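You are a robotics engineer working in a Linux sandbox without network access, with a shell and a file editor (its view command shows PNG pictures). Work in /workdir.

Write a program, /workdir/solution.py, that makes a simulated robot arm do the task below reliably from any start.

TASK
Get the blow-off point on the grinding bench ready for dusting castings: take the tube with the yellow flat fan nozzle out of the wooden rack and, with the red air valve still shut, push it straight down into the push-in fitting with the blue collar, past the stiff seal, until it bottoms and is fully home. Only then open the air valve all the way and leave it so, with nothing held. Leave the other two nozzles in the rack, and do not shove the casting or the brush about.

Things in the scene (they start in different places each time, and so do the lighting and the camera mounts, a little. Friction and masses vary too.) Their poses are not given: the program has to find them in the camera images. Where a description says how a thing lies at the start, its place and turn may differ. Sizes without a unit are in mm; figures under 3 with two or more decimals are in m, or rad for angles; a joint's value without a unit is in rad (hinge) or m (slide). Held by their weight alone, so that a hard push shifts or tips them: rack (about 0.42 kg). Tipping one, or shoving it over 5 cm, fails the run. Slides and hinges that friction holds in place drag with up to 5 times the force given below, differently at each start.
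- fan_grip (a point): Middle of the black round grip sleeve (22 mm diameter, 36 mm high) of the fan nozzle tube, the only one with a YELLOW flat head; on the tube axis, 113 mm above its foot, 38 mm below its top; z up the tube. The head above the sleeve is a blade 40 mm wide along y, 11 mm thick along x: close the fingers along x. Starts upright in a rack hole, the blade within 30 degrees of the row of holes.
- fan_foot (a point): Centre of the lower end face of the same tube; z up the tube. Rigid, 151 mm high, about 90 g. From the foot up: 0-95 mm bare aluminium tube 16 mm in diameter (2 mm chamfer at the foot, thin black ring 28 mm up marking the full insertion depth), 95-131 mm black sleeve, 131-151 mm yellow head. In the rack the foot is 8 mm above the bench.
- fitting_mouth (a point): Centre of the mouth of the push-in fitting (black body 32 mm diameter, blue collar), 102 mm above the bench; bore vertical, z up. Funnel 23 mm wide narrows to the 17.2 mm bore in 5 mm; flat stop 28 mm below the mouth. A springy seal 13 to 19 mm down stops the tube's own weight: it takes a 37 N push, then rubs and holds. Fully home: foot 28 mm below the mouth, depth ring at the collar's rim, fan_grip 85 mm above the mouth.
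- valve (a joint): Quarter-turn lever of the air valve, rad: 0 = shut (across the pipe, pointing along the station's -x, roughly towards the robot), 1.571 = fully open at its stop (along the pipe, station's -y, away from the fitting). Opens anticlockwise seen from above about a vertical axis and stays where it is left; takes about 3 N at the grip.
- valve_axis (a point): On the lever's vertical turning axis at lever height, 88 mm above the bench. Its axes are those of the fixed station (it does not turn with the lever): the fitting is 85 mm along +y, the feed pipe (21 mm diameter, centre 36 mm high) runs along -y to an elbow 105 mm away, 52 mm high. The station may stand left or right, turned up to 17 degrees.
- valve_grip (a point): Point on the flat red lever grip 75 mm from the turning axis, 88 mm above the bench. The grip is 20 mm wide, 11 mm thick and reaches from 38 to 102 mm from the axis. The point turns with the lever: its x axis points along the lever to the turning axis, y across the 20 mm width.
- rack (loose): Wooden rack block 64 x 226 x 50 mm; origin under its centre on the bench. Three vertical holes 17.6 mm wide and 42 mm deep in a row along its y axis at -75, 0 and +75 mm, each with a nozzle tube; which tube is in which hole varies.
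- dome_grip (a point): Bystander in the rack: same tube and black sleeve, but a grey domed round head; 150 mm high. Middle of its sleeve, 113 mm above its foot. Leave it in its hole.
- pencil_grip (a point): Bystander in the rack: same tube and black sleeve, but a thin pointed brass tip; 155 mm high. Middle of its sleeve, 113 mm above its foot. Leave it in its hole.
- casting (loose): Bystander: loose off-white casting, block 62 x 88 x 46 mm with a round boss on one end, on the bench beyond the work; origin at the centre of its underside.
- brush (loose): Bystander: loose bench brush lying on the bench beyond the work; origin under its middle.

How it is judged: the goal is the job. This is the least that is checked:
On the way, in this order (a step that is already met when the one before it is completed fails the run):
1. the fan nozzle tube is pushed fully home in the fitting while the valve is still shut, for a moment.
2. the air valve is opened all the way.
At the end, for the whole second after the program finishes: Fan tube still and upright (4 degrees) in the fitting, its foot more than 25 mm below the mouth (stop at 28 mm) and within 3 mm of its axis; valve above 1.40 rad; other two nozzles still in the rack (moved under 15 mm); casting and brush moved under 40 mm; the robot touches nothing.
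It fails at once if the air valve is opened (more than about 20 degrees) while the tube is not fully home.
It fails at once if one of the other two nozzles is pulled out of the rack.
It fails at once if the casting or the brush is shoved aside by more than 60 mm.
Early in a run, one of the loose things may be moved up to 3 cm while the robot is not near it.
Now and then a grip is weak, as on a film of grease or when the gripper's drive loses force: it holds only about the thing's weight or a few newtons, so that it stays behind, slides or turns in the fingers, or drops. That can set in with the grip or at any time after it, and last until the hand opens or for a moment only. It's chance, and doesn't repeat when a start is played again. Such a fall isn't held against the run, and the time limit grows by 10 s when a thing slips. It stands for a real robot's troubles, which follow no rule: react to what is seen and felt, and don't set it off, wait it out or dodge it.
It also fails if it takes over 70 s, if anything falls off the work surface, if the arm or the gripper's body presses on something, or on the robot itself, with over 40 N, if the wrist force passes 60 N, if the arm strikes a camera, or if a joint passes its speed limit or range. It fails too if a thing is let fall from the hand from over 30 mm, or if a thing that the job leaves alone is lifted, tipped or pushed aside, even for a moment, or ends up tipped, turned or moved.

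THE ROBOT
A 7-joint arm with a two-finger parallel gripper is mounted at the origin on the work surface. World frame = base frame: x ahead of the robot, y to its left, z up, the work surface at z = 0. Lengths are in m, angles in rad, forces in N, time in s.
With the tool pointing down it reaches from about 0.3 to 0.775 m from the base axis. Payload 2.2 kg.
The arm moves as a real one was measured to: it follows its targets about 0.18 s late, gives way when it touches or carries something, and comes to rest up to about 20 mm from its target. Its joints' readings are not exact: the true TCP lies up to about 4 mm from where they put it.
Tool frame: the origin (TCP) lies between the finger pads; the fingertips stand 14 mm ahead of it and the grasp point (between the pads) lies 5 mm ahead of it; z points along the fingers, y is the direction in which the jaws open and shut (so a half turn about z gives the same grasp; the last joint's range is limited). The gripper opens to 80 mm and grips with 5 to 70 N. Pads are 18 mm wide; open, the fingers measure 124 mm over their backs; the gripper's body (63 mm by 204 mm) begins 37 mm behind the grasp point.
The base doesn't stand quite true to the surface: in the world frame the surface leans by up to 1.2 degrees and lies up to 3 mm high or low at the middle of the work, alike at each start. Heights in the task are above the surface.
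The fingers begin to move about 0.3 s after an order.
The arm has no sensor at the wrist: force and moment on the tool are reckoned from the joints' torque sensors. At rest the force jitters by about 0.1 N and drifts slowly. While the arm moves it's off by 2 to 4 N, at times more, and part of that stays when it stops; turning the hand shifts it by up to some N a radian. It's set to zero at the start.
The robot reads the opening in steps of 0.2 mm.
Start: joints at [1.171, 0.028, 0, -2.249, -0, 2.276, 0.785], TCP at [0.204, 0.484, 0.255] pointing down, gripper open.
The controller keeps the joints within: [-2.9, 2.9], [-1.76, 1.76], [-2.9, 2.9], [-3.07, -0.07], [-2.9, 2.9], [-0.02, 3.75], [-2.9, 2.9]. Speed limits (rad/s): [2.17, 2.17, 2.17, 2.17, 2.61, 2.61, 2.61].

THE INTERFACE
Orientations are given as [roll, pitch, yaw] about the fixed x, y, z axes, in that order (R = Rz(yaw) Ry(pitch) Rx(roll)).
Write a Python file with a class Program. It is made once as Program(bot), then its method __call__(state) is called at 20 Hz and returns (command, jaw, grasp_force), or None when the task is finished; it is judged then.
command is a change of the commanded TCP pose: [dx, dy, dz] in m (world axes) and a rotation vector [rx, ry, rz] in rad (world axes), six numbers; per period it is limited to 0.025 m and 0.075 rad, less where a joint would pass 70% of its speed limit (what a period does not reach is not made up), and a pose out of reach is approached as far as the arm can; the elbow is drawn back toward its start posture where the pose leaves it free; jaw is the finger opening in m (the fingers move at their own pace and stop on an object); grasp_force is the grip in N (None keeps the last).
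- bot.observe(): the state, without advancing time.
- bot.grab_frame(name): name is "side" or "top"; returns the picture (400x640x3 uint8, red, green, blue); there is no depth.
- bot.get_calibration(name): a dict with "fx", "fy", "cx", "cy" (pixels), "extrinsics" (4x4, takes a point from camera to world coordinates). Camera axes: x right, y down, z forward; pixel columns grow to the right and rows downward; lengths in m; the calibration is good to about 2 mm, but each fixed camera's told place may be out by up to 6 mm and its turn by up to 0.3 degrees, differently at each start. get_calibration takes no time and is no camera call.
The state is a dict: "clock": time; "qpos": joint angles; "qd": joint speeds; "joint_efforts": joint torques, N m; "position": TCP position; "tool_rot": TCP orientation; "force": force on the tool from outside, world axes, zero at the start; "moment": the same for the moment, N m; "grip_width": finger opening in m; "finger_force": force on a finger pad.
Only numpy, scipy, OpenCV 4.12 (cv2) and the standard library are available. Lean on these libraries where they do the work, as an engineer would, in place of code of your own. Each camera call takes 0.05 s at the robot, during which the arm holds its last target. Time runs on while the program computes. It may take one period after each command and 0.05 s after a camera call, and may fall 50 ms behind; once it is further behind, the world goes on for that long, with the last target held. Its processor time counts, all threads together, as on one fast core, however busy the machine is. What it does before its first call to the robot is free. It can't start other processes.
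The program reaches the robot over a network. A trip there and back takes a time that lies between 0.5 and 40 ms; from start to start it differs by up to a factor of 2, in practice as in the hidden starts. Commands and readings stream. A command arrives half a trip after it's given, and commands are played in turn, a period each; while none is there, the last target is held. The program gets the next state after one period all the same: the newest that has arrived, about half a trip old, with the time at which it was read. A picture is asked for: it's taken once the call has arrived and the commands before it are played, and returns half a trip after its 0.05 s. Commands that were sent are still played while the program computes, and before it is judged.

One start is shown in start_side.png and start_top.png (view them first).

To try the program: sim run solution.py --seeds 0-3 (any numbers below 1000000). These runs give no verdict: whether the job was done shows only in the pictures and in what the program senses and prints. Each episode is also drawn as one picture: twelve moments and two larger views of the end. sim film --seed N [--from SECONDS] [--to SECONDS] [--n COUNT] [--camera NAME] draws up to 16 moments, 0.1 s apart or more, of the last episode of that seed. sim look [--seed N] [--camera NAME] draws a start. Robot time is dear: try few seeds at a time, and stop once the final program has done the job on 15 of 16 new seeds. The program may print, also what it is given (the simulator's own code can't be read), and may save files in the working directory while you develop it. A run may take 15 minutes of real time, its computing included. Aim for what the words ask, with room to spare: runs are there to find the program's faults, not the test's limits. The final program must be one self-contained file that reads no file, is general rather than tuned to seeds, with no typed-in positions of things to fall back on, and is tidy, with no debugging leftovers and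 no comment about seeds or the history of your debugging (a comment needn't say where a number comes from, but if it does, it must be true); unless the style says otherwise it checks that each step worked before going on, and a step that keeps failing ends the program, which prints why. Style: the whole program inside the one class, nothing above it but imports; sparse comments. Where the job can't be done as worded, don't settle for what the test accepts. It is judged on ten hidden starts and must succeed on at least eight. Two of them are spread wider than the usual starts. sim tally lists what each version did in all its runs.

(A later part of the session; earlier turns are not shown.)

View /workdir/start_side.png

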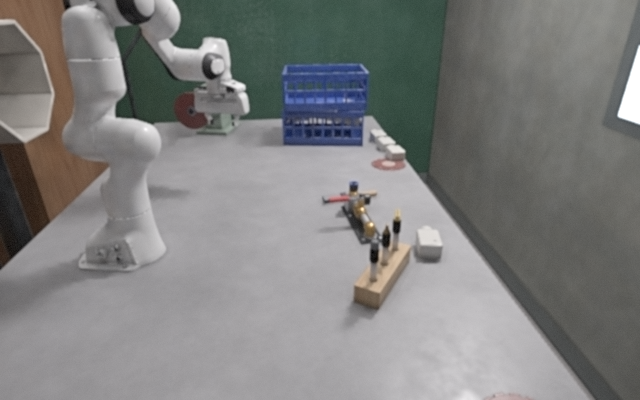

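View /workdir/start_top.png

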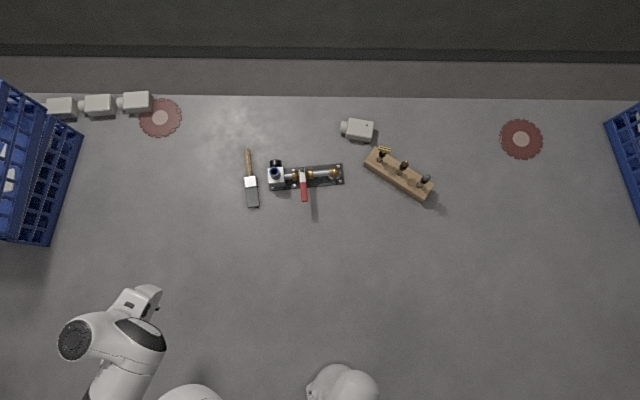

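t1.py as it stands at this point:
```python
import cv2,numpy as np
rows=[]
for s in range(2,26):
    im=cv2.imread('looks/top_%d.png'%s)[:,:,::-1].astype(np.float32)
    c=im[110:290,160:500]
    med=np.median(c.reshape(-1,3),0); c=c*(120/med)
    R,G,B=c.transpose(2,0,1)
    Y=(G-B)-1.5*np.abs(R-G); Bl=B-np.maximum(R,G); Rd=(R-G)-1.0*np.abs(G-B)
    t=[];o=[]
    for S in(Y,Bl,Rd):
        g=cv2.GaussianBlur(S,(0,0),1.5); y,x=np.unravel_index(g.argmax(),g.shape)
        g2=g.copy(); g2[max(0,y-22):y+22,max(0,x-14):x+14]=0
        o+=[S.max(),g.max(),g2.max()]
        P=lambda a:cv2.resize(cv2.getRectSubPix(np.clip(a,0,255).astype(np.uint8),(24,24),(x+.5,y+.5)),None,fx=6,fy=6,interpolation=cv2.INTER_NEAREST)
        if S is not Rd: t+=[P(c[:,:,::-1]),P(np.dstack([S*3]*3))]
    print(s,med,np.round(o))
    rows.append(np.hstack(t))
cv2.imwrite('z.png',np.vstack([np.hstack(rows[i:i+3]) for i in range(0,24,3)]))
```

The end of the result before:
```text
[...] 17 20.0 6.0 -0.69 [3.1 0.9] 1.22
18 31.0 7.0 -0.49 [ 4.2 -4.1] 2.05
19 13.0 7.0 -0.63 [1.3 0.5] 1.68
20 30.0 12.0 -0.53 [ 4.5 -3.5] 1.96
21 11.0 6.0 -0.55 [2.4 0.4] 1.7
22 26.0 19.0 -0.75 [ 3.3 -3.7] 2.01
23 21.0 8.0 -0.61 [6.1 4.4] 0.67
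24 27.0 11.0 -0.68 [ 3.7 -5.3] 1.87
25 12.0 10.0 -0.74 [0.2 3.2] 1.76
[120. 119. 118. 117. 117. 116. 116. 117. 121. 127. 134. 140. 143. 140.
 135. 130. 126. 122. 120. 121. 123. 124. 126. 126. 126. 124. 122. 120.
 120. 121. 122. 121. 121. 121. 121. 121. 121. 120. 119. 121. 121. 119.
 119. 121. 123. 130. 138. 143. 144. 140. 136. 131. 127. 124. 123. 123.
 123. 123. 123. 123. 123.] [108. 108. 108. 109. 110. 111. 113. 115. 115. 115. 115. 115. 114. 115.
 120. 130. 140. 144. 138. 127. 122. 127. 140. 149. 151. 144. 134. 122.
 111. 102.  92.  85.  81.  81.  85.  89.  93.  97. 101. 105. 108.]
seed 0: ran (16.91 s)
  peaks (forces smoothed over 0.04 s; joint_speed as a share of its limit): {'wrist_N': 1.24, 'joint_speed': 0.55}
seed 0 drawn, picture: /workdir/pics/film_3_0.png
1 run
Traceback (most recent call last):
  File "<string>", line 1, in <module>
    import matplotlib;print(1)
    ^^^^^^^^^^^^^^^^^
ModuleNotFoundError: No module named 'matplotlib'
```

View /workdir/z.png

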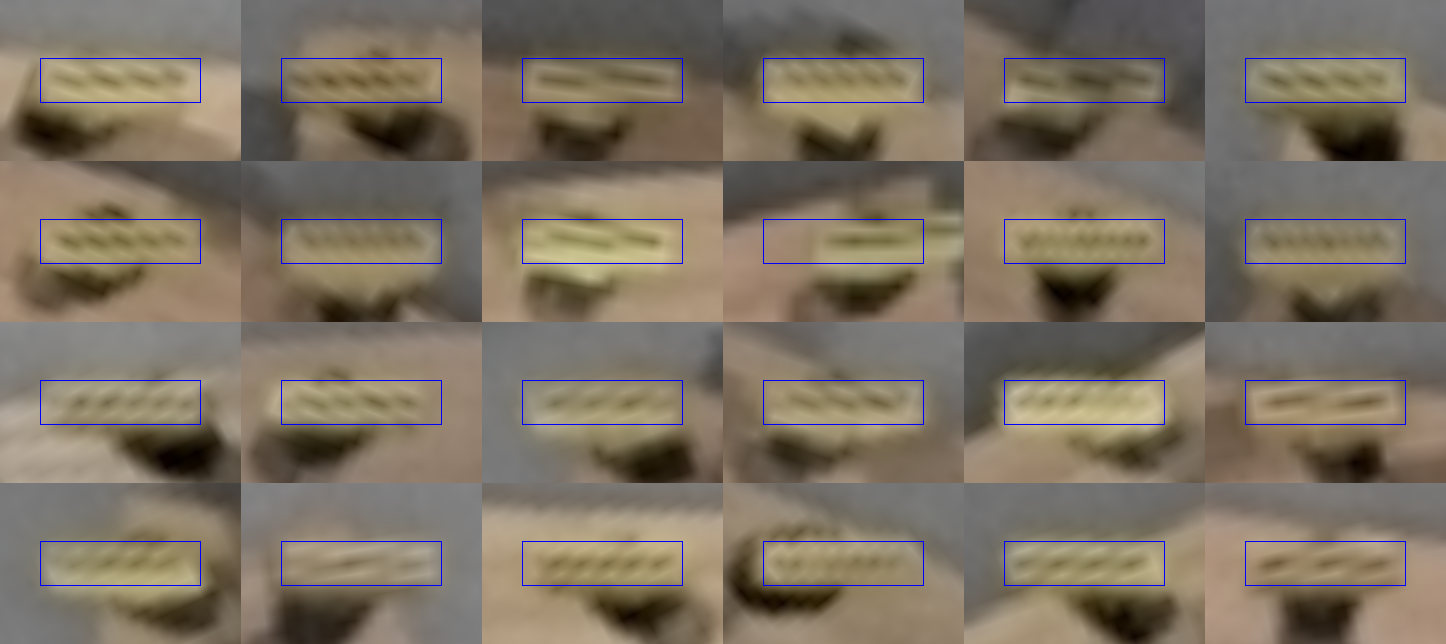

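```bash
cd /workdir; python3 -c "
import pickle,numpy as np
from scipy.spatial.transform import Rotation as Ro
np.set_printoptions(precision=1,suppress=True,linewidth=200)
L=pickle.load(open('data/arm.pkl','rb'))
c=L[0][0]['position'].copy();R=Ro.from_euler('xyz',L[0][0]['tool_rot'])
for i,(s,d) in enumerate(L):
    if i%4==0 or 60<i<80: print('%.2f'%s['clock'],c*1e3,s['position']*1e3,(s['position']-c)*1e3,(Ro.from_euler('xyz',s['tool_rot'])*R.inv()).as_rotvec()*1e3,s['force'],round(s['grip_width']*1e3,1))
    c+=d[:3];R=Ro.from_rotvec(d[3:])*R
"
```

```text
0.00 [204.1 483.1 252.1] [204.1 483.1 252.1] [0. 0. 0.] [0. 0. 0.] [0. 0. 0.] 80.6
0.20 [207.1 479.7 252.1] [204.1 483.1 252.1] [-3.   3.4 -0. ] [ 0.  0. 10.] [-0.1 -0.  -0.1] 80.6
0.40 [224.4 459.9 252.1] [207.  481.1 251.3] [-17.4  21.2  -0.8] [-1.7  0.6 61.3] [-1.4  0.2  0.9] 80.1
0.60 [261.2 417.9 252.1] [227.4 464.7 246.7] [-33.8  46.9  -5.4] [-10.9   5.3 132.6] [-1.6  1.5 -2. ] 79.9
0.80 [315.2 356.1 252.1] [270.1 423.3 245. ] [-45.1  67.2  -7.1] [-12.9  11.1 187.9] [-0.5  3.1 -1.1] 79.9
1.00 [379.1 283.1 252.1] [328.5 358.2 246.9] [-50.7  75.1  -5.2] [ -7.7  14.5 218.8] [ 2.   1.4 -1.4] 79.9
1.20 [443.  210.1 252.1] [391.7 279.8 248.6] [-51.4  69.8  -3.5] [ -0.8  12.5 220.5] [ 4.5  0.5 -1. ] 79.9
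1.40 [497.1 148.3 252.1] [444.2 200.3 250.7] [-52.9  52.   -1.4] [  8.3   3.9 194.6] [ 4.  -0.6 -2.3] 79.9
1.60 [533.9 106.3 252.1] [491.  137.5 254.3] [-42.9  31.3   2.2] [  5.3 -14.6 146.2] [ 4.9 -2.7 -1. ] 79.9
1.80 [551.1  86.5 252.1] [526.7  99.2 252.3] [-24.4  12.7   0.3] [  1.6 -23.9  85.6] [ 6.2 -5.  -1.5] 79.9
2.00 [554.1  83.1 252.1] [545.4  81.9 249.1] [-8.7 -1.2 -3. ] [ -6.6 -21.7  38.6] [ 6.5 -3.8 -2.1] 79.9
2.20 [554.1  83.1 252.1] [550.2  80.2 248.3] [-4.  -2.9 -3.8] [ -9.2 -20.1  24.6] [ 5.4 -3.7 -2.8] 79.9
2.40 [554.1  83.1 252.1] [550.4  82.5 248.5] [-3.7 -0.6 -3.5] [ -6.3 -19.7  22.5] [ 5.1 -4.5 -3.1] 79.9
2.60 [554.1  83.1 252.1] [550.5  82.7 248.3] [-3.6 -0.4 -3.8] [ -3.6 -19.   21.2] [ 5.4 -4.8 -2.9] 79.9
2.80 [554.1  83.1 252.1] [550.7  82.8 248.1] [-3.5 -0.3 -4. ] [ -1.1 -18.4  20.1] [ 5.4 -4.9 -2.9] 79.9
3.00 [554.1  83.1 252.1] [550.7  83.2 247.9] [-3.4  0.1 -4.2] [  1.3 -17.9  19.3] [ 5.7 -5.  -2.8] 79.9
3.05 [555.1  83.1 252.1] [550.8  83.3 247.8] [-4.4  0.2 -4.2] [  1.9 -17.7  19.1] [ 5.9 -4.9 -2.8] 79.9
3.10 [556.1  83.1 252.1] [550.8  83.4 247.8] [-5.4  0.3 -4.3] [  2.4 -17.6  18.9] [ 6.  -4.9 -2.8] 79.9
3.15 [557.1  83.1 252.1] [550.9  83.5 247.9] [-6.3  0.4 -4.2] [  3.  -17.7  18.8] [ 6.  -5.1 -3.2] 79.9
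3.20 [558.1  83.1 252.1] [551.1  83.5 248.1] [-7.1  0.4 -4. ] [  3.6 -18.   18.7] [ 5.8 -5.2 -3. ] 79.9
3.25 [559.1  83.1 252.1] [551.4  83.6 248.4] [-7.7  0.5 -3.7] [  4.2 -18.4  18.6] [ 5.9 -5.2 -2.7] 79.9
3.30 [560.1  83.1 252.1] [551.9  83.6 248.8] [-8.3  0.5 -3.3] [  4.7 -18.8  18.4] [ 5.6 -4.9 -3. ] 78.3
3.35 [561.1  83.1 252.1] [552.5  83.5 249.2] [-8.6  0.4 -2.8] [  5.2 -19.1  18.1] [ 5.4 -5.  -2.8] 74.5
3.40 [562.1  83.1 252.1] [553.2  83.5 249.6] [-8.9  0.4 -2.5] [  5.4 -19.5  17.9] [ 5.  -4.9 -2.7] 69.9
3.45 [563.1  83.1 252.1] [554.   83.5 249.8] [-9.1  0.4 -2.3] [  5.6 -19.7  17.6] [ 4.6 -4.8 -2.5] 65.1
3.50 [564.1  83.1 252.1] [554.9  83.4 250. ] [-9.2  0.3 -2.1] [  5.7 -19.8  17.3] [ 4.2 -4.3 -2.2] 60.2
3.55 [565.1  83.1 252.1] [555.9  83.4 250. ] [-9.2  0.3 -2.1] [  5.7 -19.9  17.1] [ 3.9 -4.1 -2.3] 55.2
3.60 [566.1  83.1 252.1] [556.9  83.4 250. ] [-9.3  0.3 -2.1] [  5.6 -19.9  16.9] [ 3.9 -4.3 -2.4] 50.2
3.65 [567.1  83.1 252.1] [557.9  83.5 249.9] [-9.3  0.4 -2.2] [  5.5 -19.9  16.7] [ 4.  -4.5 -2.6] 45.2
3.70 [568.1  83.1 252.1] [558.9  83.5 249.8] [-9.2  0.4 -2.3] [  5.4 -19.8  16.5] [ 3.9 -4.4 -2.5] 40.2
3.75 [569.1  83.1 252.1] [559.9  83.5 249.7] [-9.2  0.4 -2.4] [  5.3 -19.7  16.4] [ 3.8 -4.3 -3. ] 35.2
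3.80 [570.1  83.1 252.1] [560.9  83.6 249.6] [-9.2  0.5 -2.5] [  5.2 -19.7  16.2] [ 3.8 -4.8 -2.4] 30.2
3.85 [571.1  83.1 252.1] [561.9  83.6 249.5] [-9.2  0.5 -2.6] [  5.2 -19.6  16. ] [ 3.7 -5.1 -2.1] 25.2
3.90 [572.1  83.1 252.1] [563.   83.6 249.5] [-9.2  0.5 -2.6] [  5.2 -19.5  15.8] [ 3.9 -5.1 -2.2] 21.8
3.95 [573.1  83.1 252.1] [564.   83.6 249.5] [-9.2  0.5 -2.6] [  5.2 -19.5  15.6] [ 3.4 -4.9 -2. ] 20.7
4.00 [574.1  83.1 252.1] [565.   83.7 249.5] [-9.2  0.6 -2.6] [  5.2 -19.5  15.5] [ 3.3 -4.5 -1.8] 20.2
4.20 [578.1  83.1 252.1] [569.   83.7 249.5] [-9.2  0.6 -2.6] [  5.3 -19.4  14.7] [ 3.6 -4.  -1.7] 20.0
4.40 [578.1  83.1 252.1] [572.5  83.9 249.4] [-5.6  0.8 -2.7] [  5.8 -19.2  14. ] [ 3.8 -4.7 -2.5] 20.0
4.60 [578.1  83.1 252.1] [573.6  84.1 249. ] [-4.6  1.  -3.1] [  7.1 -18.5  14. ] [ 4.  -4.9 -2. ] 20.0
4.80 [574.1  83.1 252.1] [573.5  84.5 248.9] [-0.6  1.4 -3.2] [  8.9 -17.8  14.3] [ 3.9 -5.  -2. ] 20.0
5.00 [570.1  83.1 252.1] [573.2  85.1 248.6] [ 3.1  2.  -3.4] [ 10.5 -16.4  15. ] [ 4.1 -5.3 -2.2] 20.0
5.20 [566.1  83.1 252.1] [572.8  85.8 248.4] [ 6.7  2.7 -3.7] [ 11.9 -14.8  14.6] [ 4.2 -5.9 -1.7] 20.0
5.40 [562.1  83.1 252.1] [571.9  86.3 247.4] [ 9.8  3.2 -4.7] [ 11.6 -12.3  14.2] [ 5.  -5.6 -1.5] 20.0
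5.60 [558.1  83.1 252.1] [569.4  86.4 245.4] [11.3  3.3 -6.7] [10.4 -7.3 14.1] [ 5.6 -5.6 -1.3] 20.0
5.80 [554.1  83.1 252.1] [565.6  86.5 245.3] [11.4  3.4 -6.8] [10.3 -4.2 14. ] [ 6.3 -5.5 -1.9] 20.0
6.00 [554.1  83.1 252.1] [561.6  86.4 246. ] [ 7.5  3.3 -6.1] [10.6 -2.4 14. ] [ 6.9 -5.5 -2.1] 20.0
6.20 [554.1  83.1 252.1] [560.3  86.4 246.5] [ 6.2  3.3 -5.6] [11.  -2.1 14. ] [ 7.  -5.1 -2.5] 20.0
6.40 [554.1  87.1 252.1] [560.1  86.8 246.4] [ 6.  -0.3 -5.7] [11.2 -1.8 13.8] [ 7.1 -5.6 -2.3] 20.0
6.60 [554.1  91.1 252.1] [559.6  90.4 246.3] [ 5.4 -0.7 -5.8] [11.5 -1.5 13.8] [ 6.1 -6.3 -1.7] 20.0
6.80 [554.1  95.1 252.1] [558.8  94.8 246.2] [ 4.7 -0.3 -5.8] [11.6 -1.3 14.2] [ 5.1 -5.7 -1.9] 20.0
7.00 [554.1  99.1 252.1] [558.1  98.7 246.2] [ 4.  -0.4 -5.9] [11.8 -1.1 14.2] [ 4.8 -5.5 -1.9] 20.0
7.20 [554.1 103.1 252.1] [557.4 102.5 246.2] [ 3.3 -0.6 -5.9] [12.  -0.9 14.2] [ 5.1 -5.1 -1.6] 20.0
7.40 [554.1 107.1 252.1] [556.7 106.3 246.1] [ 2.6 -0.8 -6. ] [12.2 -0.7 14.1] [ 5.6 -6.1 -1.8] 20.0
7.60 [554.1 107.1 252.1] [556.1 109.5 246.1] [ 2.   2.4 -6. ] [12.4 -0.5 14.2] [ 6.6 -5.7 -2. ] 20.0
7.80 [554.1 107.1 252.1] [556.  110.1 246.1] [ 1.8  3.  -6. ] [12.2 -0.5 14.4] [ 6.8 -5.6 -2.2] 20.0
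8.00 [554.1 103.1 252.1] [556.1 109.5 246.1] [ 2.   6.4 -6. ] [12.  -0.6 13.7] [ 6.6 -5.  -1.9] 20.0
8.20 [554.1  99.1 252.1] [556.7 106.1 246.1] [ 2.6  7.  -6. ] [11.  -0.8  8.7] [ 6.6 -3.7 -1.6] 20.0
8.40 [554.1  95.1 252.1] [557.5 102.1 246.1] [ 3.4  7.  -6. ] [10.  -1.   2.6] [ 5.3 -3.7 -0.6] 20.0
8.60 [554.1  91.1 252.1] [558.1  98.5 246.1] [ 4.   7.4 -6. ] [ 9.1 -1.1 -2.9] [ 5.8 -3.9 -0.9] 20.0
8.80 [554.1  87.1 252.1] [558.8  94.9 246.1] [ 4.6  7.8 -6. ] [ 8.2 -1.3 -8.3] [ 5.9 -3.8 -0.9] 20.0
9.00 [554.1  83.1 252.1] [559.4  91.3 246.1] [ 5.2  8.2 -6. ] [  7.2  -1.5 -13.9] [ 5.2 -4.3 -0.4] 20.0
9.20 [554.1  83.1 252.1] [559.9  88.  246.2] [ 5.8  4.9 -5.9] [  6.5  -1.8 -18.9] [ 4.9 -4.9 -0.4] 20.0
9.40 [554.1  83.1 252.1] [560.   87.4 246.2] [ 5.9  4.3 -5.9] [  6.4  -1.9 -19.7] [ 4.8 -4.8 -0.2] 20.0
9.60 [554.1  83.1 256.1] [560.   87.7 246.5] [ 5.9  4.6 -9.5] [  6.5  -2.5 -19. ] [ 4.7 -5.3 -0.5] 20.0
9.80 [554.1  83.1 260.1] [560.4  87.8 249.4] [  6.3   4.7 -10.7] [  7.5  -7.4 -18.6] [ 4.9 -6.8 -1. ] 20.0
10.00 [554.1  83.1 264.1] [560.3  87.8 253.3] [  6.1   4.7 -10.7] [  8.4 -11.1 -18.3] [ 4.9 -7.8 -0.6] 20.0
10.20 [554.1  83.1 268.1] [559.3  87.7 257.2] [  5.2   4.6 -10.9] [  8.8 -11.5 -17.9] [ 5.5 -6.9 -0.8] 20.0
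10.40 [554.1  83.1 272.1] [558.4  87.6 260.8] [  4.3   4.5 -11.3] [  9.1 -11.6 -17.6] [ 5.9 -6.8 -0.6] 20.0
10.60 [554.1  83.1 276.1] [557.4  87.5 264.4] [  3.3   4.4 -11.7] [  9.4 -11.7 -17.3] [ 5.9 -6.4 -0.7] 20.0
10.80 [554.1  83.1 276.1] [556.6  87.4 267.6] [ 2.5  4.3 -8.5] [  9.7 -12.1 -17.1] [ 5.8 -6.3 -0.3] 20.0
11.00 [554.1  83.1 276.1] [556.4  87.4 268.4] [ 2.3  4.3 -7.6] [  9.9 -12.5 -17. ] [ 5.8 -6.1 -0.4] 20.0
11.20 [554.1  83.1 272.1] [556.4  87.4 268.4] [ 2.3  4.3 -3.7] [  9.8 -12.4 -16.9] [ 5.7 -6.1 -0.4] 20.0
11.40 [554.1  83.1 268.1] [556.4  87.3 268.4] [2.3 4.2 0.3] [  9.9 -12.4 -16.9] [ 5.5 -6.1 -0.3] 20.0
11.60 [554.1  83.1 264.1] [555.7  87.2 267.5] [1.6 4.1 3.4] [  9.6 -10.4 -17. ] [ 5.8 -5.8  0.5] 20.0
11.80 [554.1  83.1 260.1] [554.1  86.8 264.6] [-0.   3.8  4.5] [  8.6  -4.5 -17. ] [ 6.7 -5.8  1.2] 20.0
12.00 [554.1  83.1 256.1] [553.   86.6 260.9] [-1.2  3.5  4.8] [  7.4   2.5 -17.1] [ 7.1 -6.1  0.8] 20.0
12.20 [554.1  83.1 252.1] [552.7  86.5 257. ] [-1.4  3.4  4.9] [  6.8   5.5 -17.2] [ 6.7 -5.9  0.6] 20.0
12.40 [554.1  83.1 252.1] [552.7  86.5 253.3] [-1.4  3.4  1.3] [  6.5   6.1 -17.2] [ 5.5 -5.4  1. ] 20.0
12.60 [554.1  83.1 252.1] [552.8  86.5 252.6] [-1.4  3.4  0.5] [  6.4   6.5 -17.2] [ 6.1 -5.3  1. ] 20.0
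12.80 [554.1  83.1 252.1] [552.8  86.6 252.6] [-1.4  3.5  0.5] [  6.4   6.4 -30.5] [ 6.1 -5.2  1. ] 20.0
13.00 [554.1  83.1 252.1] [552.7  86.8 252.6] [-1.4  3.7  0.5] [  5.3   6.4 -91.1] [ 6.4 -5.5  1.1] 20.0
13.20 [554.1  83.1 252.1] [552.7  86.8 252.6] [-1.4  3.7  0.5] [   5.8    6.8 -172.8] [ 6.  -5.1  1.3] 20.0
13.40 [554.1  83.1 252.1] [552.8  86.5 252.6] [-1.3  3.4  0.5] [   7.3    7.4 -248.3] [ 2.9 -4.   0.8] 20.0
13.60 [554.1  83.1 252.1] [552.9  86.3 252.6] [-1.3  3.2  0.5] [   9.3    8.3 -295. ] [ 3.2 -2.2  0.8] 20.0
13.80 [554.1  83.1 252.1] [552.9  86.2 252.6] [-1.2  3.1  0.5] [  11.4    9.5 -300.6] [ 3.2 -0.5  0.2] 20.0
14.00 [554.1  83.1 252.1] [552.9  86.2 252.6] [-1.2  3.1  0.6] [  13.    10.7 -263.5] [-0.7  2.   1.1] 20.0
14.20 [554.1  83.1 252.1] [552.9  86.3 252.7] [-1.2  3.2  0.6] [  14.1   11.4 -193.4] [-2.7  1.2  0.7] 20.0
14.40 [554.1  83.1 252.1] [552.9  86.5 252.7] [-1.3  3.4  0.6] [  14.4   11.6 -110.6] [-3.5  0.1  0.7] 20.0
14.60 [554.1  83.1 252.1] [552.8  86.7 252.7] [-1.3  3.6  0.6] [ 14.2  11.4 -46.9] [-4.3 -0.5  0.2] 20.0
14.80 [554.1  83.1 252.1] [552.9  86.7 252.7] [-1.3  3.6  0.6] [ 14.   11.3 -27.4] [-4.3 -0.3 -0.2] 20.0
15.00 [554.1  83.1 252.1] [552.9  86.7 252.7] [-1.3  3.6  0.6] [ 14.   11.3 -24.4] [-4.3 -0.3 -0.2] 20.0
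15.20 [554.1  83.1 252.1] [552.9  86.7 252.7] [-1.3  3.6  0.6] [ 14.   11.3 -23.9] [-4.4 -0.4 -0.1] 20.0
15.40 [554.1  83.1 252.1] [552.9  86.7 252.7] [-1.3  3.6  0.6] [ 14.   11.3 -23.7] [-4.4 -0.4 -0.1] 20.0
```

```bash
cd /workdir; cat > solution.py <<'E'
from collections import deque

import cv2
import numpy as np
from scipy.optimize import least_squares
from scipy.spatial import ConvexHull
from scipy.spatial.transform import Rotation


class Program:
    DT = 0.05
    UP = np.array([0.0, 0.0, 1.0])
    MOUTH_Z, LEVER_Z, RACK_Z, RACK_FLOOR = 0.102, 0.088, 0.050, 0.008
    TUBE_LENGTH, HOME_DEPTH = 0.151, 0.028
    HOLD = 0.126
    TRAVEL_Z = 0.26
    MAP_ORIGIN, MAP_SIZE, MAP_STEP = np.array([0.22, -0.55]), (440, 734), 0.0015

    class Failure(Exception):
        pass

    def __init__(self, bot):
        self.bot = bot
        self.cameras = {name: bot.get_calibration(name) for name in ("top", "side")}
        self.read(bot.observe())
        self.goal_pos, self.goal_rot = self.pos.copy(), self.rot
        self.sent_pos, self.sent_rot = self.pos.copy(), self.rot
        self.recent = deque([(self.pos.copy(), self.rot)] * 7, maxlen=7)
        self.trim = np.zeros(6)
        self.stiff = np.ones(6)
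        self.jaw, self.grip = 0.08, 40.0
        self.shift = np.zeros(3)
        self.script = self.job()

    def __call__(self, state):
        self.read(state)
        try:
            next(self.script)
        except StopIteration:
            return None
        except self.Failure as reason:
            print("Stopped:", reason)
            return None
        return self.servo(), self.jaw, self.grip

    def job(self):
        self.find_station()
        yield
        yield from self.feel_fitting()
        yield from self.stand_back()
        foot, blade = self.find_tube_in_rack()
        print('tube', foot, blade)
        yield from self.take(foot, blade)
        yield from self.insert()
        yield from self.open_valve()
        yield from self.stand_back()
        self.picture('top'); self.picture('side')

    def feel_fitting(self):
        seen = self.mouth.copy()
        spot = seen - 0.002 * self.UP
        self.jaw = 0.07
        yield from self.move(spot + 0.09 * self.UP, self.down(self.heading + np.pi / 2))
        yield from self.move(spot)
        yield from self.settle(0.003)
        for yaw in (self.heading + np.pi / 2, self.heading):
            yield from self.move(spot, self.down(yaw))
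            yield from self.settle(0.002)
            yield from self.pinch(40)
            across = self.rot.apply([0, 1, 0]) * [1, 1, 0]
            spot = spot + across * (across @ (self.tool_point(0.005) - spot))
            print('pinch', self.clock, self.width, spot - seen)
            yield from self.release(0.055)
        yield from self.move(spot + 0.028 * self.UP)
        yield from self.set_jaw(0.018)
        yield from self.descend(seen[2] - 0.002, 0.015, 4.0)
        spot[2] = self.tool_point(0.014)[2]
        self.mouth, self.shift = spot, spot - seen
        print('shift', self.clock, self.shift, 'mouth', self.mouth)
        self.rebase()
        yield from self.move(spot + 0.10 * self.UP)

    def stand_back(self):
        yield from self.move([0.30, np.copysign(0.25, self.valve_axis()[1]), self.TRAVEL_Z], self.down(0.6))

    def take(self, foot, blade):
        hold = foot + self.HOLD * self.UP
        self.jaw = 0.055
        yield from self.move(hold + 0.07 * self.UP, self.down(blade))
        yield from self.settle(0.004)
        self.picture('side')
        yield from self.move(hold)
        yield from self.settle(0.001)
        self.picture('side')
        yield from self.pinch(70)
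        print('grasp', self.clock, self.width, self.rot.inv().apply(self.pos - hold))
        self.foot_in_hand = self.rot.inv().apply(foot - self.pos) * [1, 0, 1]
        self.rebase()
        yield from self.move(self.pos + 0.055 * self.UP, speed=0.07)
        yield from self.move([*self.goal_pos[:2], 0.32])

    def insert(self):
        rot = self.down(self.heading)
        above = self.mouth - rot.apply(self.foot_in_hand)
        yield from self.move([*above[:2], 0.32], rot)
        yield from self.move(above + 0.012 * self.UP)
        yield from self.settle(0.001)
        self.picture('side')
        zero = self.force.copy()
        rel = lambda: (self.pos + self.rot.apply(self.foot_in_hand) - self.mouth) * 1e3
        print('hover', self.clock, rel())
        yield from self.descend(above[2] - 0.03, 0.02, 8.0)
        print('touch', self.clock, rel(), self.force - zero)
        self.rebase()
        self.stiff[2] = 0
        for i in range(120):
            push = self.force[2] - zero[2]
            self.goal_pos[2] -= np.clip((46 - push) * 0.00015, -0.001, 0.001)
            if push > 44:
                break
            yield
        print('pushed', self.clock, rel(), self.force - zero)
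        self.picture('side')
        yield from self.move([*self.goal_pos[:2], self.pos[2] + 0.004])
        yield from self.wait(0.2)
        self.stiff[:] = 0
        yield from self.release(0.06)
        yield from self.move(self.pos + 0.07 * self.UP)
        self.picture('side')

    def valve_axis(self):
        return self.mouth + Rotation.from_euler("z", self.heading).apply([0, -0.085, self.LEVER_Z - self.MOUTH_Z])

    def lever_pose(self, angle):
        yaw = self.heading + angle
        return self.valve_axis() + Rotation.from_euler("z", yaw).apply([-0.082, 0, 0.005]), self.down(yaw)

    def open_valve(self):
        pos, rot = self.lever_pose(0)
        self.jaw = 0.05
        yield from self.move([*pos[:2], self.goal_pos[2]], rot)
        yield from self.move(pos)
        yield from self.settle(0.002)
        yield from self.pinch(40)
        print('lever', self.clock, self.width, self.pos - pos)
        zero = self.force.copy()
        self.rebase()
        self.stiff[:] = 0.3
        for share in self.profile(3.0):
            self.goal_pos, self.goal_rot = self.lever_pose(share * 1.6)
            yield
        yield from self.wait(0.6)
        print('turned', self.clock, self.width, self.pos - self.goal_pos, self.force - zero)
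        self.stiff[:] = 0
        yield from self.release(0.05)
        yield from self.move([*self.pos[:2], 0.27])

    # Motion

    def read(self, state):
        self.clock = state["clock"]
        self.pos = np.array(state["position"])
        self.rot = Rotation.from_euler("xyz", state["tool_rot"])
        self.force = np.array(state["force"])
        self.width = state["grip_width"]

    def servo(self):
        self.recent.append((self.goal_pos.copy(), self.goal_rot))
        due_pos = np.mean([pos for pos, _ in list(self.recent)[:5]], axis=0)
        due_rot = self.recent[2][1]
        error = np.r_[due_pos - self.pos, (due_rot * self.rot.inv()).as_rotvec()]
        limit = np.repeat([0.006, 0.03], 3)
        error = np.clip(error, -limit, limit) * self.stiff
        self.trim = np.clip(self.trim + 4.0 * self.DT * error, -5 * limit, 5 * limit)
        offset = self.trim + 0.7 * error
        step = self.goal_pos + offset[:3] - self.sent_pos
        turn = (Rotation.from_rotvec(offset[3:]) * self.goal_rot * self.sent_rot.inv()).as_rotvec()
        step /= max(1.0, np.linalg.norm(step) / 0.025)
        turn /= max(1.0, np.linalg.norm(turn) / 0.075)
        self.sent_pos = self.sent_pos + step
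        self.sent_rot = Rotation.from_rotvec(turn) * self.sent_rot
        return np.r_[step, turn]

    def rebase(self):
        self.goal_pos = self.pos.copy()
        self.recent.extend([(self.pos.copy(), self.goal_rot)] * self.recent.maxlen)
        self.stiff[:] = 1

    @staticmethod
    def down(yaw):
        return Rotation.from_euler("xyz", [np.pi, 0, yaw])

    def tool_point(self, ahead):
        return self.pos + self.rot.apply([0, 0, ahead])

    def profile(self, seconds):
        u = np.linspace(0, 1, int(np.ceil(seconds / self.DT)) + 1)[1:]
        return u * u * (3 - 2 * u)

    def wait(self, seconds):
        for _ in range(round(seconds / self.DT)):
            yield

    def move(self, pos, rot=None, speed=0.28):
        start_pos, start_rot = self.goal_pos.copy(), self.goal_rot
        way = np.asarray(pos) - start_pos
        turn = np.zeros(3) if rot is None else (rot * start_rot.inv()).as_rotvec()
        length = np.linalg.norm(way)
        for share in self.profile(max(length / speed, 2.2 * np.sqrt(length), np.linalg.norm(turn) / 0.9)):
            self.goal_pos = start_pos + share * way
            self.goal_rot = Rotation.from_rotvec(share * turn) * start_rot
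            yield

    def settle(self, tolerance, timeout=1.5):
        calm = 0
        for _ in self.wait(timeout):
            off = max(np.linalg.norm(self.pos - self.goal_pos), 0.1 * (self.rot * self.goal_rot.inv()).magnitude())
            calm = calm + 1 if off < tolerance else 0
            if calm == 3:
                return
            yield

    def descend(self, floor, speed, limit):
        zero = self.force[2]
        while self.goal_pos[2] > floor:
            if self.force[2] - zero > limit:
                return True
            self.goal_pos[2] -= speed * self.DT
            yield
        return False

    def set_jaw(self, opening):
        self.jaw = opening
        for _ in self.wait(1.5):
            if abs(self.width - opening) < 0.004:
                return
            yield

    def pinch(self, force):
        self.jaw, self.grip = 0.0, force
        yield from self.wait(0.35)
        self.stiff[:2] = 0
        widths = deque(maxlen=6)
        for _ in self.wait(2.0):
            widths.append(self.width)
            if len(widths) == widths.maxlen and np.ptp(widths) < 0.0003:
                return
            yield

    def release(self, opening):
        self.rebase()
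        yield from self.set_jaw(opening)

    # Vision

    def picture(self, camera):
        image = self.bot.grab_frame(camera).astype(np.float32)
        x, y = np.meshgrid(np.linspace(0.35, 0.75, 20), np.linspace(-0.45, 0.45, 40))
        u, v = self.project(camera, np.dstack([x, y, 0 * x])).round().astype(int).T
        bench = image[v.clip(0, image.shape[0] - 1), u.clip(0, image.shape[1] - 1)]
        return image * (120 / np.median(bench, axis=(0, 1)))

    def project(self, camera, points):
        cal = self.cameras[camera]
        local = (points - cal["extrinsics"][:3, 3]) @ cal["extrinsics"][:3, :3]
        return local[..., :2] / local[..., 2:] * [cal["fx"], cal["fy"]] + [cal["cx"], cal["cy"]]

    def plan_view(self, image, height):
        cells = np.float32([[0, 0], [1, 0], [1, 1], [0, 1]]) * np.float32(self.MAP_SIZE)
        pixels = self.project("top", np.c_[self.MAP_ORIGIN + cells * self.MAP_STEP, np.full(4, height)])
        warp = cv2.getPerspectiveTransform(np.float32(pixels), cells)
        return cv2.split(cv2.warpPerspective(image, warp, self.MAP_SIZE))

    def blobs(self, score, threshold, least_area):
        count, labels, stats, _ = cv2.connectedComponentsWithStats(np.uint8(score > threshold))
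        found = []
        for label in range(1, count):
            left, top, width, height, cells = stats[label]
            if cells * self.MAP_STEP ** 2 < least_area:
                continue
            box = np.s_[top:top + height, left:left + width]
            mask = np.uint8(labels[box] == label)
            m = cv2.moments(np.minimum(score[box] - threshold, threshold / 2) * mask)
            outline = cv2.findContours(mask, cv2.RETR_EXTERNAL, cv2.CHAIN_APPROX_NONE)[0][0][:, 0]
            sides = np.array(cv2.minAreaRect(outline)[1]) * self.MAP_STEP
            found.append({
                "centre": self.MAP_ORIGIN + self.MAP_STEP * (np.array([m["m10"], m["m01"]]) / m["m00"] + [left, top]),
                "angle": 0.5 * np.arctan2(2 * m["mu11"], m["mu20"] - m["mu02"]) % np.pi,
                "outline": self.MAP_ORIGIN + self.MAP_STEP * (outline + [left, top]),
                "length": sides.max(), "width": sides.min(), "peak": (score[box] * mask).max()})
        return found

    def lever_blobs(self, image):
        r, g, b = self.plan_view(image, self.LEVER_Z + 0.002)
        return [blob for blob in self.blobs(r - g - abs(g - b), 28, 6e-4)
                if 0.045 < blob["length"] < 0.085 and blob["width"] < 0.035]

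    def find_station(self):
        image = (self.picture("top") + self.picture("top")) / 2
        r, g, b = self.plan_view(image, self.MOUTH_Z - 0.002)
        collars = [blob for blob in self.blobs(b - (r + g) / 2, 12, 2e-4) if blob["length"] < 0.05]
        for lever in self.lever_blobs(image):
            for collar in collars:
                dx, dy = collar["centre"] - lever["centre"]
                if abs(np.hypot(dx, dy) - np.hypot(0.070, 0.085)) < 0.012:
                    self.mouth = np.r_[collar["centre"], self.MOUTH_Z]
                    self.heading = np.arctan2(dy, dx) - np.arctan2(0.085, 0.070)
                    print('station', self.mouth, self.heading, (lever['angle'] + 1) % np.pi - 1, np.hypot(dx, dy), collar['length'])
                    return True
        return False

    def find_rack(self, image):
        r, g, b = self.plan_view(image, self.RACK_Z)
        warmth = (r - b) / cv2.GaussianBlur(g + 20, (0, 0), 2.5)
        warmth = cv2.morphologyEx(warmth, cv2.MORPH_OPEN, cv2.getStructuringElement(cv2.MORPH_ELLIPSE, (9, 9)))
        core = cv2.blur(warmth, (25, 25))
        cores = [blob for blob in self.blobs(core, 0.17, 0.005) if 0.18 < blob["length"] and blob["width"] > 0.04]
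        if not cores:
            return None
        rough = max(cores, key=lambda blob: cv2.contourArea(np.float32(blob["outline"])))
        inside = np.zeros(warmth.shape, np.uint8)
        cv2.fillPoly(inside, [np.int32((rough["outline"] - self.MAP_ORIGIN) / self.MAP_STEP)], 1)
        level = np.percentile(warmth[inside > 0], 60) / 2
        edge = min(self.blobs(warmth, level, 0.005), key=lambda blob: np.linalg.norm(blob["centre"] - rough["centre"]))["outline"]
        eye = self.cameras["top"]["extrinsics"][:3, 3]
        corners = np.array([[1, 1, 0], [1, -1, 0], [-1, -1, 0], [-1, 1, 0]]) * [0.113, 0.032, 0]

        def misfit(pose):
            top = Rotation.from_euler("z", pose[2]).apply(corners)[:, :2] + pose[:2]
            bottom = top + (eye[:2] - top) * self.RACK_Z / eye[2]
            sides = ConvexHull(np.r_[top, bottom]).equations
            return (edge @ sides[:, :2].T + sides[:, 2]).max(axis=1) - pose[3]

        fit = least_squares(misfit, [*rough["centre"], rough["angle"], 0], loss="soft_l1", f_scale=0.001)
        fit = least_squares(misfit, fit.x, loss="cauchy", f_scale=0.001)
        print('rack', fit.x, np.median(abs(fit.fun)), level)
        wood = np.median((g - b)[inside > 0]) / np.median((r - g)[inside > 0])
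        return fit.x[:2], fit.x[2], wood

    def find_tube_in_rack(self):
        image = (self.picture("top") + self.picture("top")) / 2
        centre, angle, wood = self.find_rack(image)
        holes = centre + np.outer([-0.075, 0, 0.075], [np.cos(angle), np.sin(angle)])
        r, g, b = self.plan_view(image, self.RACK_FLOOR + self.TUBE_LENGTH - 0.005)
        yellow = g - b - wood * (r - g)
        heads = [blob for blob in self.blobs(yellow, 10, 1.5e-4)
                 if np.linalg.norm(holes - blob["centre"], axis=1).min() < 0.015]
        head = max(heads, key=lambda blob: blob["peak"])
        hole = holes[np.linalg.norm(holes - head["centre"], axis=1).argmin()]
        print('head', head['centre'] - hole, [(h['peak'], h['length'], h['width']) for h in heads], wood)
        return np.r_[hole, self.RACK_FLOOR] + self.shift, head["angle"]
E
cat > devtail.py <<'E'

import pickle as _pk, os as _os
np.set_printoptions(precision=4, suppress=True, linewidth=160, legacy='1.25')
_Base = Program
class _Bot:
    def __init__(s, b, o): s.b, s.o = b, o
    def observe(s): return s.b.observe()
    def get_calibration(s, n): return s.b.get_calibration(n)
    def grab_frame(s, n):
        im = s.b.grab_frame(n); s.o._frames.append((n, len(s.o._log), im)); return im
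class Program(_Base):
    def __init__(s, bot):
        s._log, s._frames = [], []
        s._name = 'data/r%03d.pkl' % len([f for f in _os.listdir('data') if f[0] == 'r'])
        open(s._name, 'w').close(); print(s._name)
        super().__init__(_Bot(bot, s))
    def _save(s): _pk.dump(dict(log=s._log, frames=s._frames, cal=s.cameras, mouth=getattr(s,'mouth',None), shift=s.shift, heading=getattr(s,'heading',None)), open(s._name, 'wb'))
    def __call__(s, st):
        try: r = super().__call__(st)
        except Exception:
            s._save(); raise
        s._log.append(dict(st, goal=s.goal_pos.copy(), grot=s.goal_rot.as_quat(), sent=s.sent_pos.copy(), trim=s.trim.copy(), jaw=s.jaw))
        if r is None or len(s._log) % 200 == 0 or np.linalg.norm(st['force']) > 54: s._save()
        return r
E
cat > dev.sh <<'E'
cat solution.py devtail.py > dev.py; sim run dev.py --seeds $1
E
cat > tr.py <<'E'
import pickle,numpy as np,sys
from scipy.spatial.transform import Rotation as Ro
np.set_printoptions(precision=1,suppress=True,linewidth=220,floatmode='fixed')
d=pickle.load(open('data/r%03d.pkl'%int(sys.argv[1]),'rb'))
for s in d['log'][::int(sys.argv[4])]:
    if float(sys.argv[2])<=s['clock']<=float(sys.argv[3]):
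        print('%.2f'%s['clock'],s['position']*1e3,'e',(s['position']-s['goal'])*1e3,'r',(Ro.from_euler('xyz',s['tool_rot'])*Ro.from_quat(s['grot']).inv()).as_rotvec()*1e3,'c',(s['sent']-s['position'])*1e3,'F',s['force'],round(s['grip_width']*1e3,1),round(s['finger_force']))
E
cat > t3.py <<'E'
import cv2,numpy as np,pickle,glob,time
np.set_printoptions(precision=4, suppress=True, linewidth=160, legacy='1.25')
from solution import Program
d=pickle.load(open(glob.glob('data/g0*')[0],'rb'))
class B:
    def observe(s): return d['st']
    def get_calibration(s,n): return d['cal'][n]
    def grab_frame(s,n): return im
for s in range(2,26):
    im=cv2.imread('looks/top_%d.png'%s)[:,:,::-1].copy()
    p=Program(B()); print('--',s); t=time.time()
    p.find_station(); print(p.find_tube_in_rack()[1],round(time.time()-t,2))
E
python3 t3.py | sed -E 's/([0-9]\.[0-9]{4})[0-9]+/\1/g'
```

```text
-- 2
station [ 0.5619 -0.0694  0.102 ] -0.1772 -0.1650 0.1063 0.0362
rack [ 0.6288  0.2768  1.3017 -0.0002] 0.0006 0.1417
head [-0.0021 -0.0027] [(26.6564, 0.0409, 0.0201)] 1.0970
1.1724 0.07
-- 3
station [0.5981 0.3225 0.102 ] 0.0123 0.0068 0.1080 0.0318
rack [ 0.452  -0.1699  1.1704 -0.0003] 0.0005 0.1513
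head [-0.0033  0.003 ] [(18.3666, 0.0342, 0.0147)] 1.1419
1.1060 0.05
-- 4
station [ 0.6006 -0.0542  0.102 ] -0.3825 -0.3703 0.1091 0.0345
rack [0.5892 0.132  1.4974 0.0004] 0.0009 0.1594
head [-0.0016 -0.0003] [(21.2926, 0.0371, 0.0199)] 0.8810
1.3684 0.04
-- 5
station [0.5823 0.2538 0.102 ] -0.0543 -0.0446 0.1102 0.0371
rack [ 0.5925 -0.1991  1.1073  0.0005] 0.0006 0.1347
head [-0.0047  0.0001] [(25.8744, 0.0391, 0.0228)] 1.2573
1.0194 0.05
-- 6
station [0.5036 0.014  0.102 ] -0.1179 -0.1153 0.1134 0.033
rack [ 0.5993  0.2041  1.8274 -0.0002] 0.0008 0.1284
head [-0.0068 -0.0058] [(21.0961, 0.0381, 0.0173)] 0.9123
1.3404 0.04
-- 7
station [0.4779 0.4021 0.102 ] -0.2825 -0.2977 0.1109 0.0360
rack [ 0.5771 -0.2204  1.4385 -0.0004] 0.0008 0.1557
head [0.0001 0.0013] [(29.9955, 0.0412, 0.0222)] 1.1211
1.2405 0.04
-- 8
station [0.6307 0.0247 0.102 ] 0.1007 0.1070 0.1114 0.0315
rack [0.505  0.194  1.4105 0.0003] 0.0004 0.1521
head [-0.0055 -0.0075] [(31.6511, 0.0449, 0.0214)] 0.8914
1.0526 0.04
-- 9
station [0.4626 0.4343 0.102 ] 0.1869 0.1910 0.1095 0.0371
rack [ 0.6582 -0.2467  1.4187 -0.0007] 0.0009 0.1414
head [-0.0026  0.0037] [(24.6606, 0.0403, 0.0222)] 0.8438
0.9218 0.05
-- 10
station [ 0.5659 -0.1234  0.102 ] -0.2861 -0.2671 0.1062 0.0360
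rack [0.5249 0.1178 1.3157 0.0001] 0.0006 0.1433
head [-0.0073 -0.0025] [(48.4449, 0.045, 0.0255)] 1.2120
1.3705 0.04
-- 11
station [ 0.4794 -0.2015  0.102 ] -0.3785 -0.3733 0.1068 0.0375
rack [0.5114 0.1523 1.2786 0.0011] 0.0005 0.1513
head [-0.0043 -0.0068] [(34.4481, 0.0450, 0.0248)] 0.7285
1.3288 0.04
-- 12
station [0.6539 0.2049 0.102 ] -0.1356 -0.1389 0.1112 0.0360
rack [ 0.4473 -0.0555  1.1023  0.0001] 0.0006 0.1438
head [-0.0018 -0.0035] [(32.1253, 0.0413, 0.0212)] 0.9041
0.6995 0.04
-- 13
station [0.4904 0.224  0.102 ] -0.1596 -0.1489 0.1080 0.0335
rack [ 0.6057 -0.2388  1.2796 -0.0023] 0.0008 0.1426
head [-0.0057  0.0027] [(24.9495, 0.0392, 0.0233)] 1.0539
0.8751 0.05
-- 14
station [0.5019 0.392  0.102 ] 0.1886 0.1846 0.1123 0.039
rack [ 0.6915 -0.2082  1.8426 -0.0011] 0.0016 0.1030
head [-0.0018 -0.0044] [(20.3128, 0.0375, 0.0165)] 1.2247
2.0545 0.06
-- 15
station [ 0.5391 -0.1366  0.102 ] -0.3470 -0.3308 0.1077 0.0392
rack [0.5213 0.1458 1.1269 0.0007] 0.0005 0.1191
head [-0.0025 -0.0056] [(29.3252, 0.0417, 0.0213)] 0.8922
1.1581 0.04
-- 16
station [0.6383 0.2727 0.102 ] -0.2036 -0.2198 0.1097 0.0371
rack [ 0.6193 -0.0932  2.2132 -0.0003] 0.0007 0.1390
head [-0.0055  0.0012] [(30.1356, 0.0412, 0.0241)] 0.8007
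1.9573 0.04
-- 17
station [ 0.5405 -0.0964  0.102 ] -0.1465 -0.1266 0.1073 0.0345
rack [ 0.5803  0.2291  1.6423 -0.0015] 0.0007 0.1267
head [-0.0071 -0.0014] [(23.2996, 0.0402, 0.0201)] 1.0851
1.1952 0.04
-- 18
station [0.7039 0.1909 0.102 ] -0.3002 -0.3136 0.1099 0.0381
rack [ 0.6443 -0.2007  1.6465 -0.    ] 0.0007 0.1241
head [-0.0066  0.0029] [(33.1291, 0.0465, 0.0245)] 1.1279
2.1465 0.04
-- 19
station [0.5367 0.4044 0.102 ] -0.2498 -0.2543 0.1104 0.0355
rack [ 0.6129 -0.104   1.7672 -0.0018] 0.0007 0.1498
head [-0.0038 -0.0053] [(18.8385, 0.0360, 0.0174)] 0.8413
1.7023 0.05
-- 20
station [0.4851 0.3443 0.102 ] 0.0003 0.0010 0.1126 0.0360
rack [ 0.5879 -0.1024  2.1604 -0.    ] 0.0005 0.1335
head [-0.009  -0.0028] [(30.6152, 0.0429, 0.0187)] 1.5550
2.0221 0.04
-- 21
station [ 0.5196 -0.0293  0.102 ] -0.1071 -0.0948 0.1073 0.03
rack [0.5366 0.2388 1.2024 0.0008] 0.0006 0.1170
head [-0.0009 -0.0024] [(15.8499, 0.033, 0.0135)] 0.8884
1.6479 0.04
-- 22
station [0.5853 0.3604 0.102 ] 0.0069 0.0013 0.1117 0.0392
rack [ 0.5778 -0.1218  2.0287  0.0009] 0.0007 0.1344
head [-0.0007 -0.0002] [(24.9895, 0.0389, 0.0181)] 1.2894
2.0629 0.04
-- 23
station [ 0.5226 -0.068   0.102 ] -0.2869 -0.2910 0.1061 0.039
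rack [ 0.6846  0.2333  1.0825 -0.0002] 0.0005 0.1359
head [-0.0063 -0.007 ] [(22.0782, 0.0403, 0.0180)] 1.2100
0.6420 0.04
-- 24
station [0.4909 0.2187 0.102 ] -0.0403 -0.0310 0.1086 0.0345
rack [ 0.6145 -0.2332  1.4336 -0.0009] 0.0006 0.1445
head [-0.0041 -0.0013] [(27.9282, 0.0430, 0.0201)] 1.3566
1.9115 0.04
-- 25
station [ 0.5656 -0.1461  0.102 ] -0.0828 -0.0898 0.1067 0.0328
rack [ 0.5351  0.0942  1.8942 -0.0005] 0.0007 0.1367
head [-0.0035 -0.0015] [(18.5859, 0.0350, 0.0161)] 0.7554
1.7749 0.04
```

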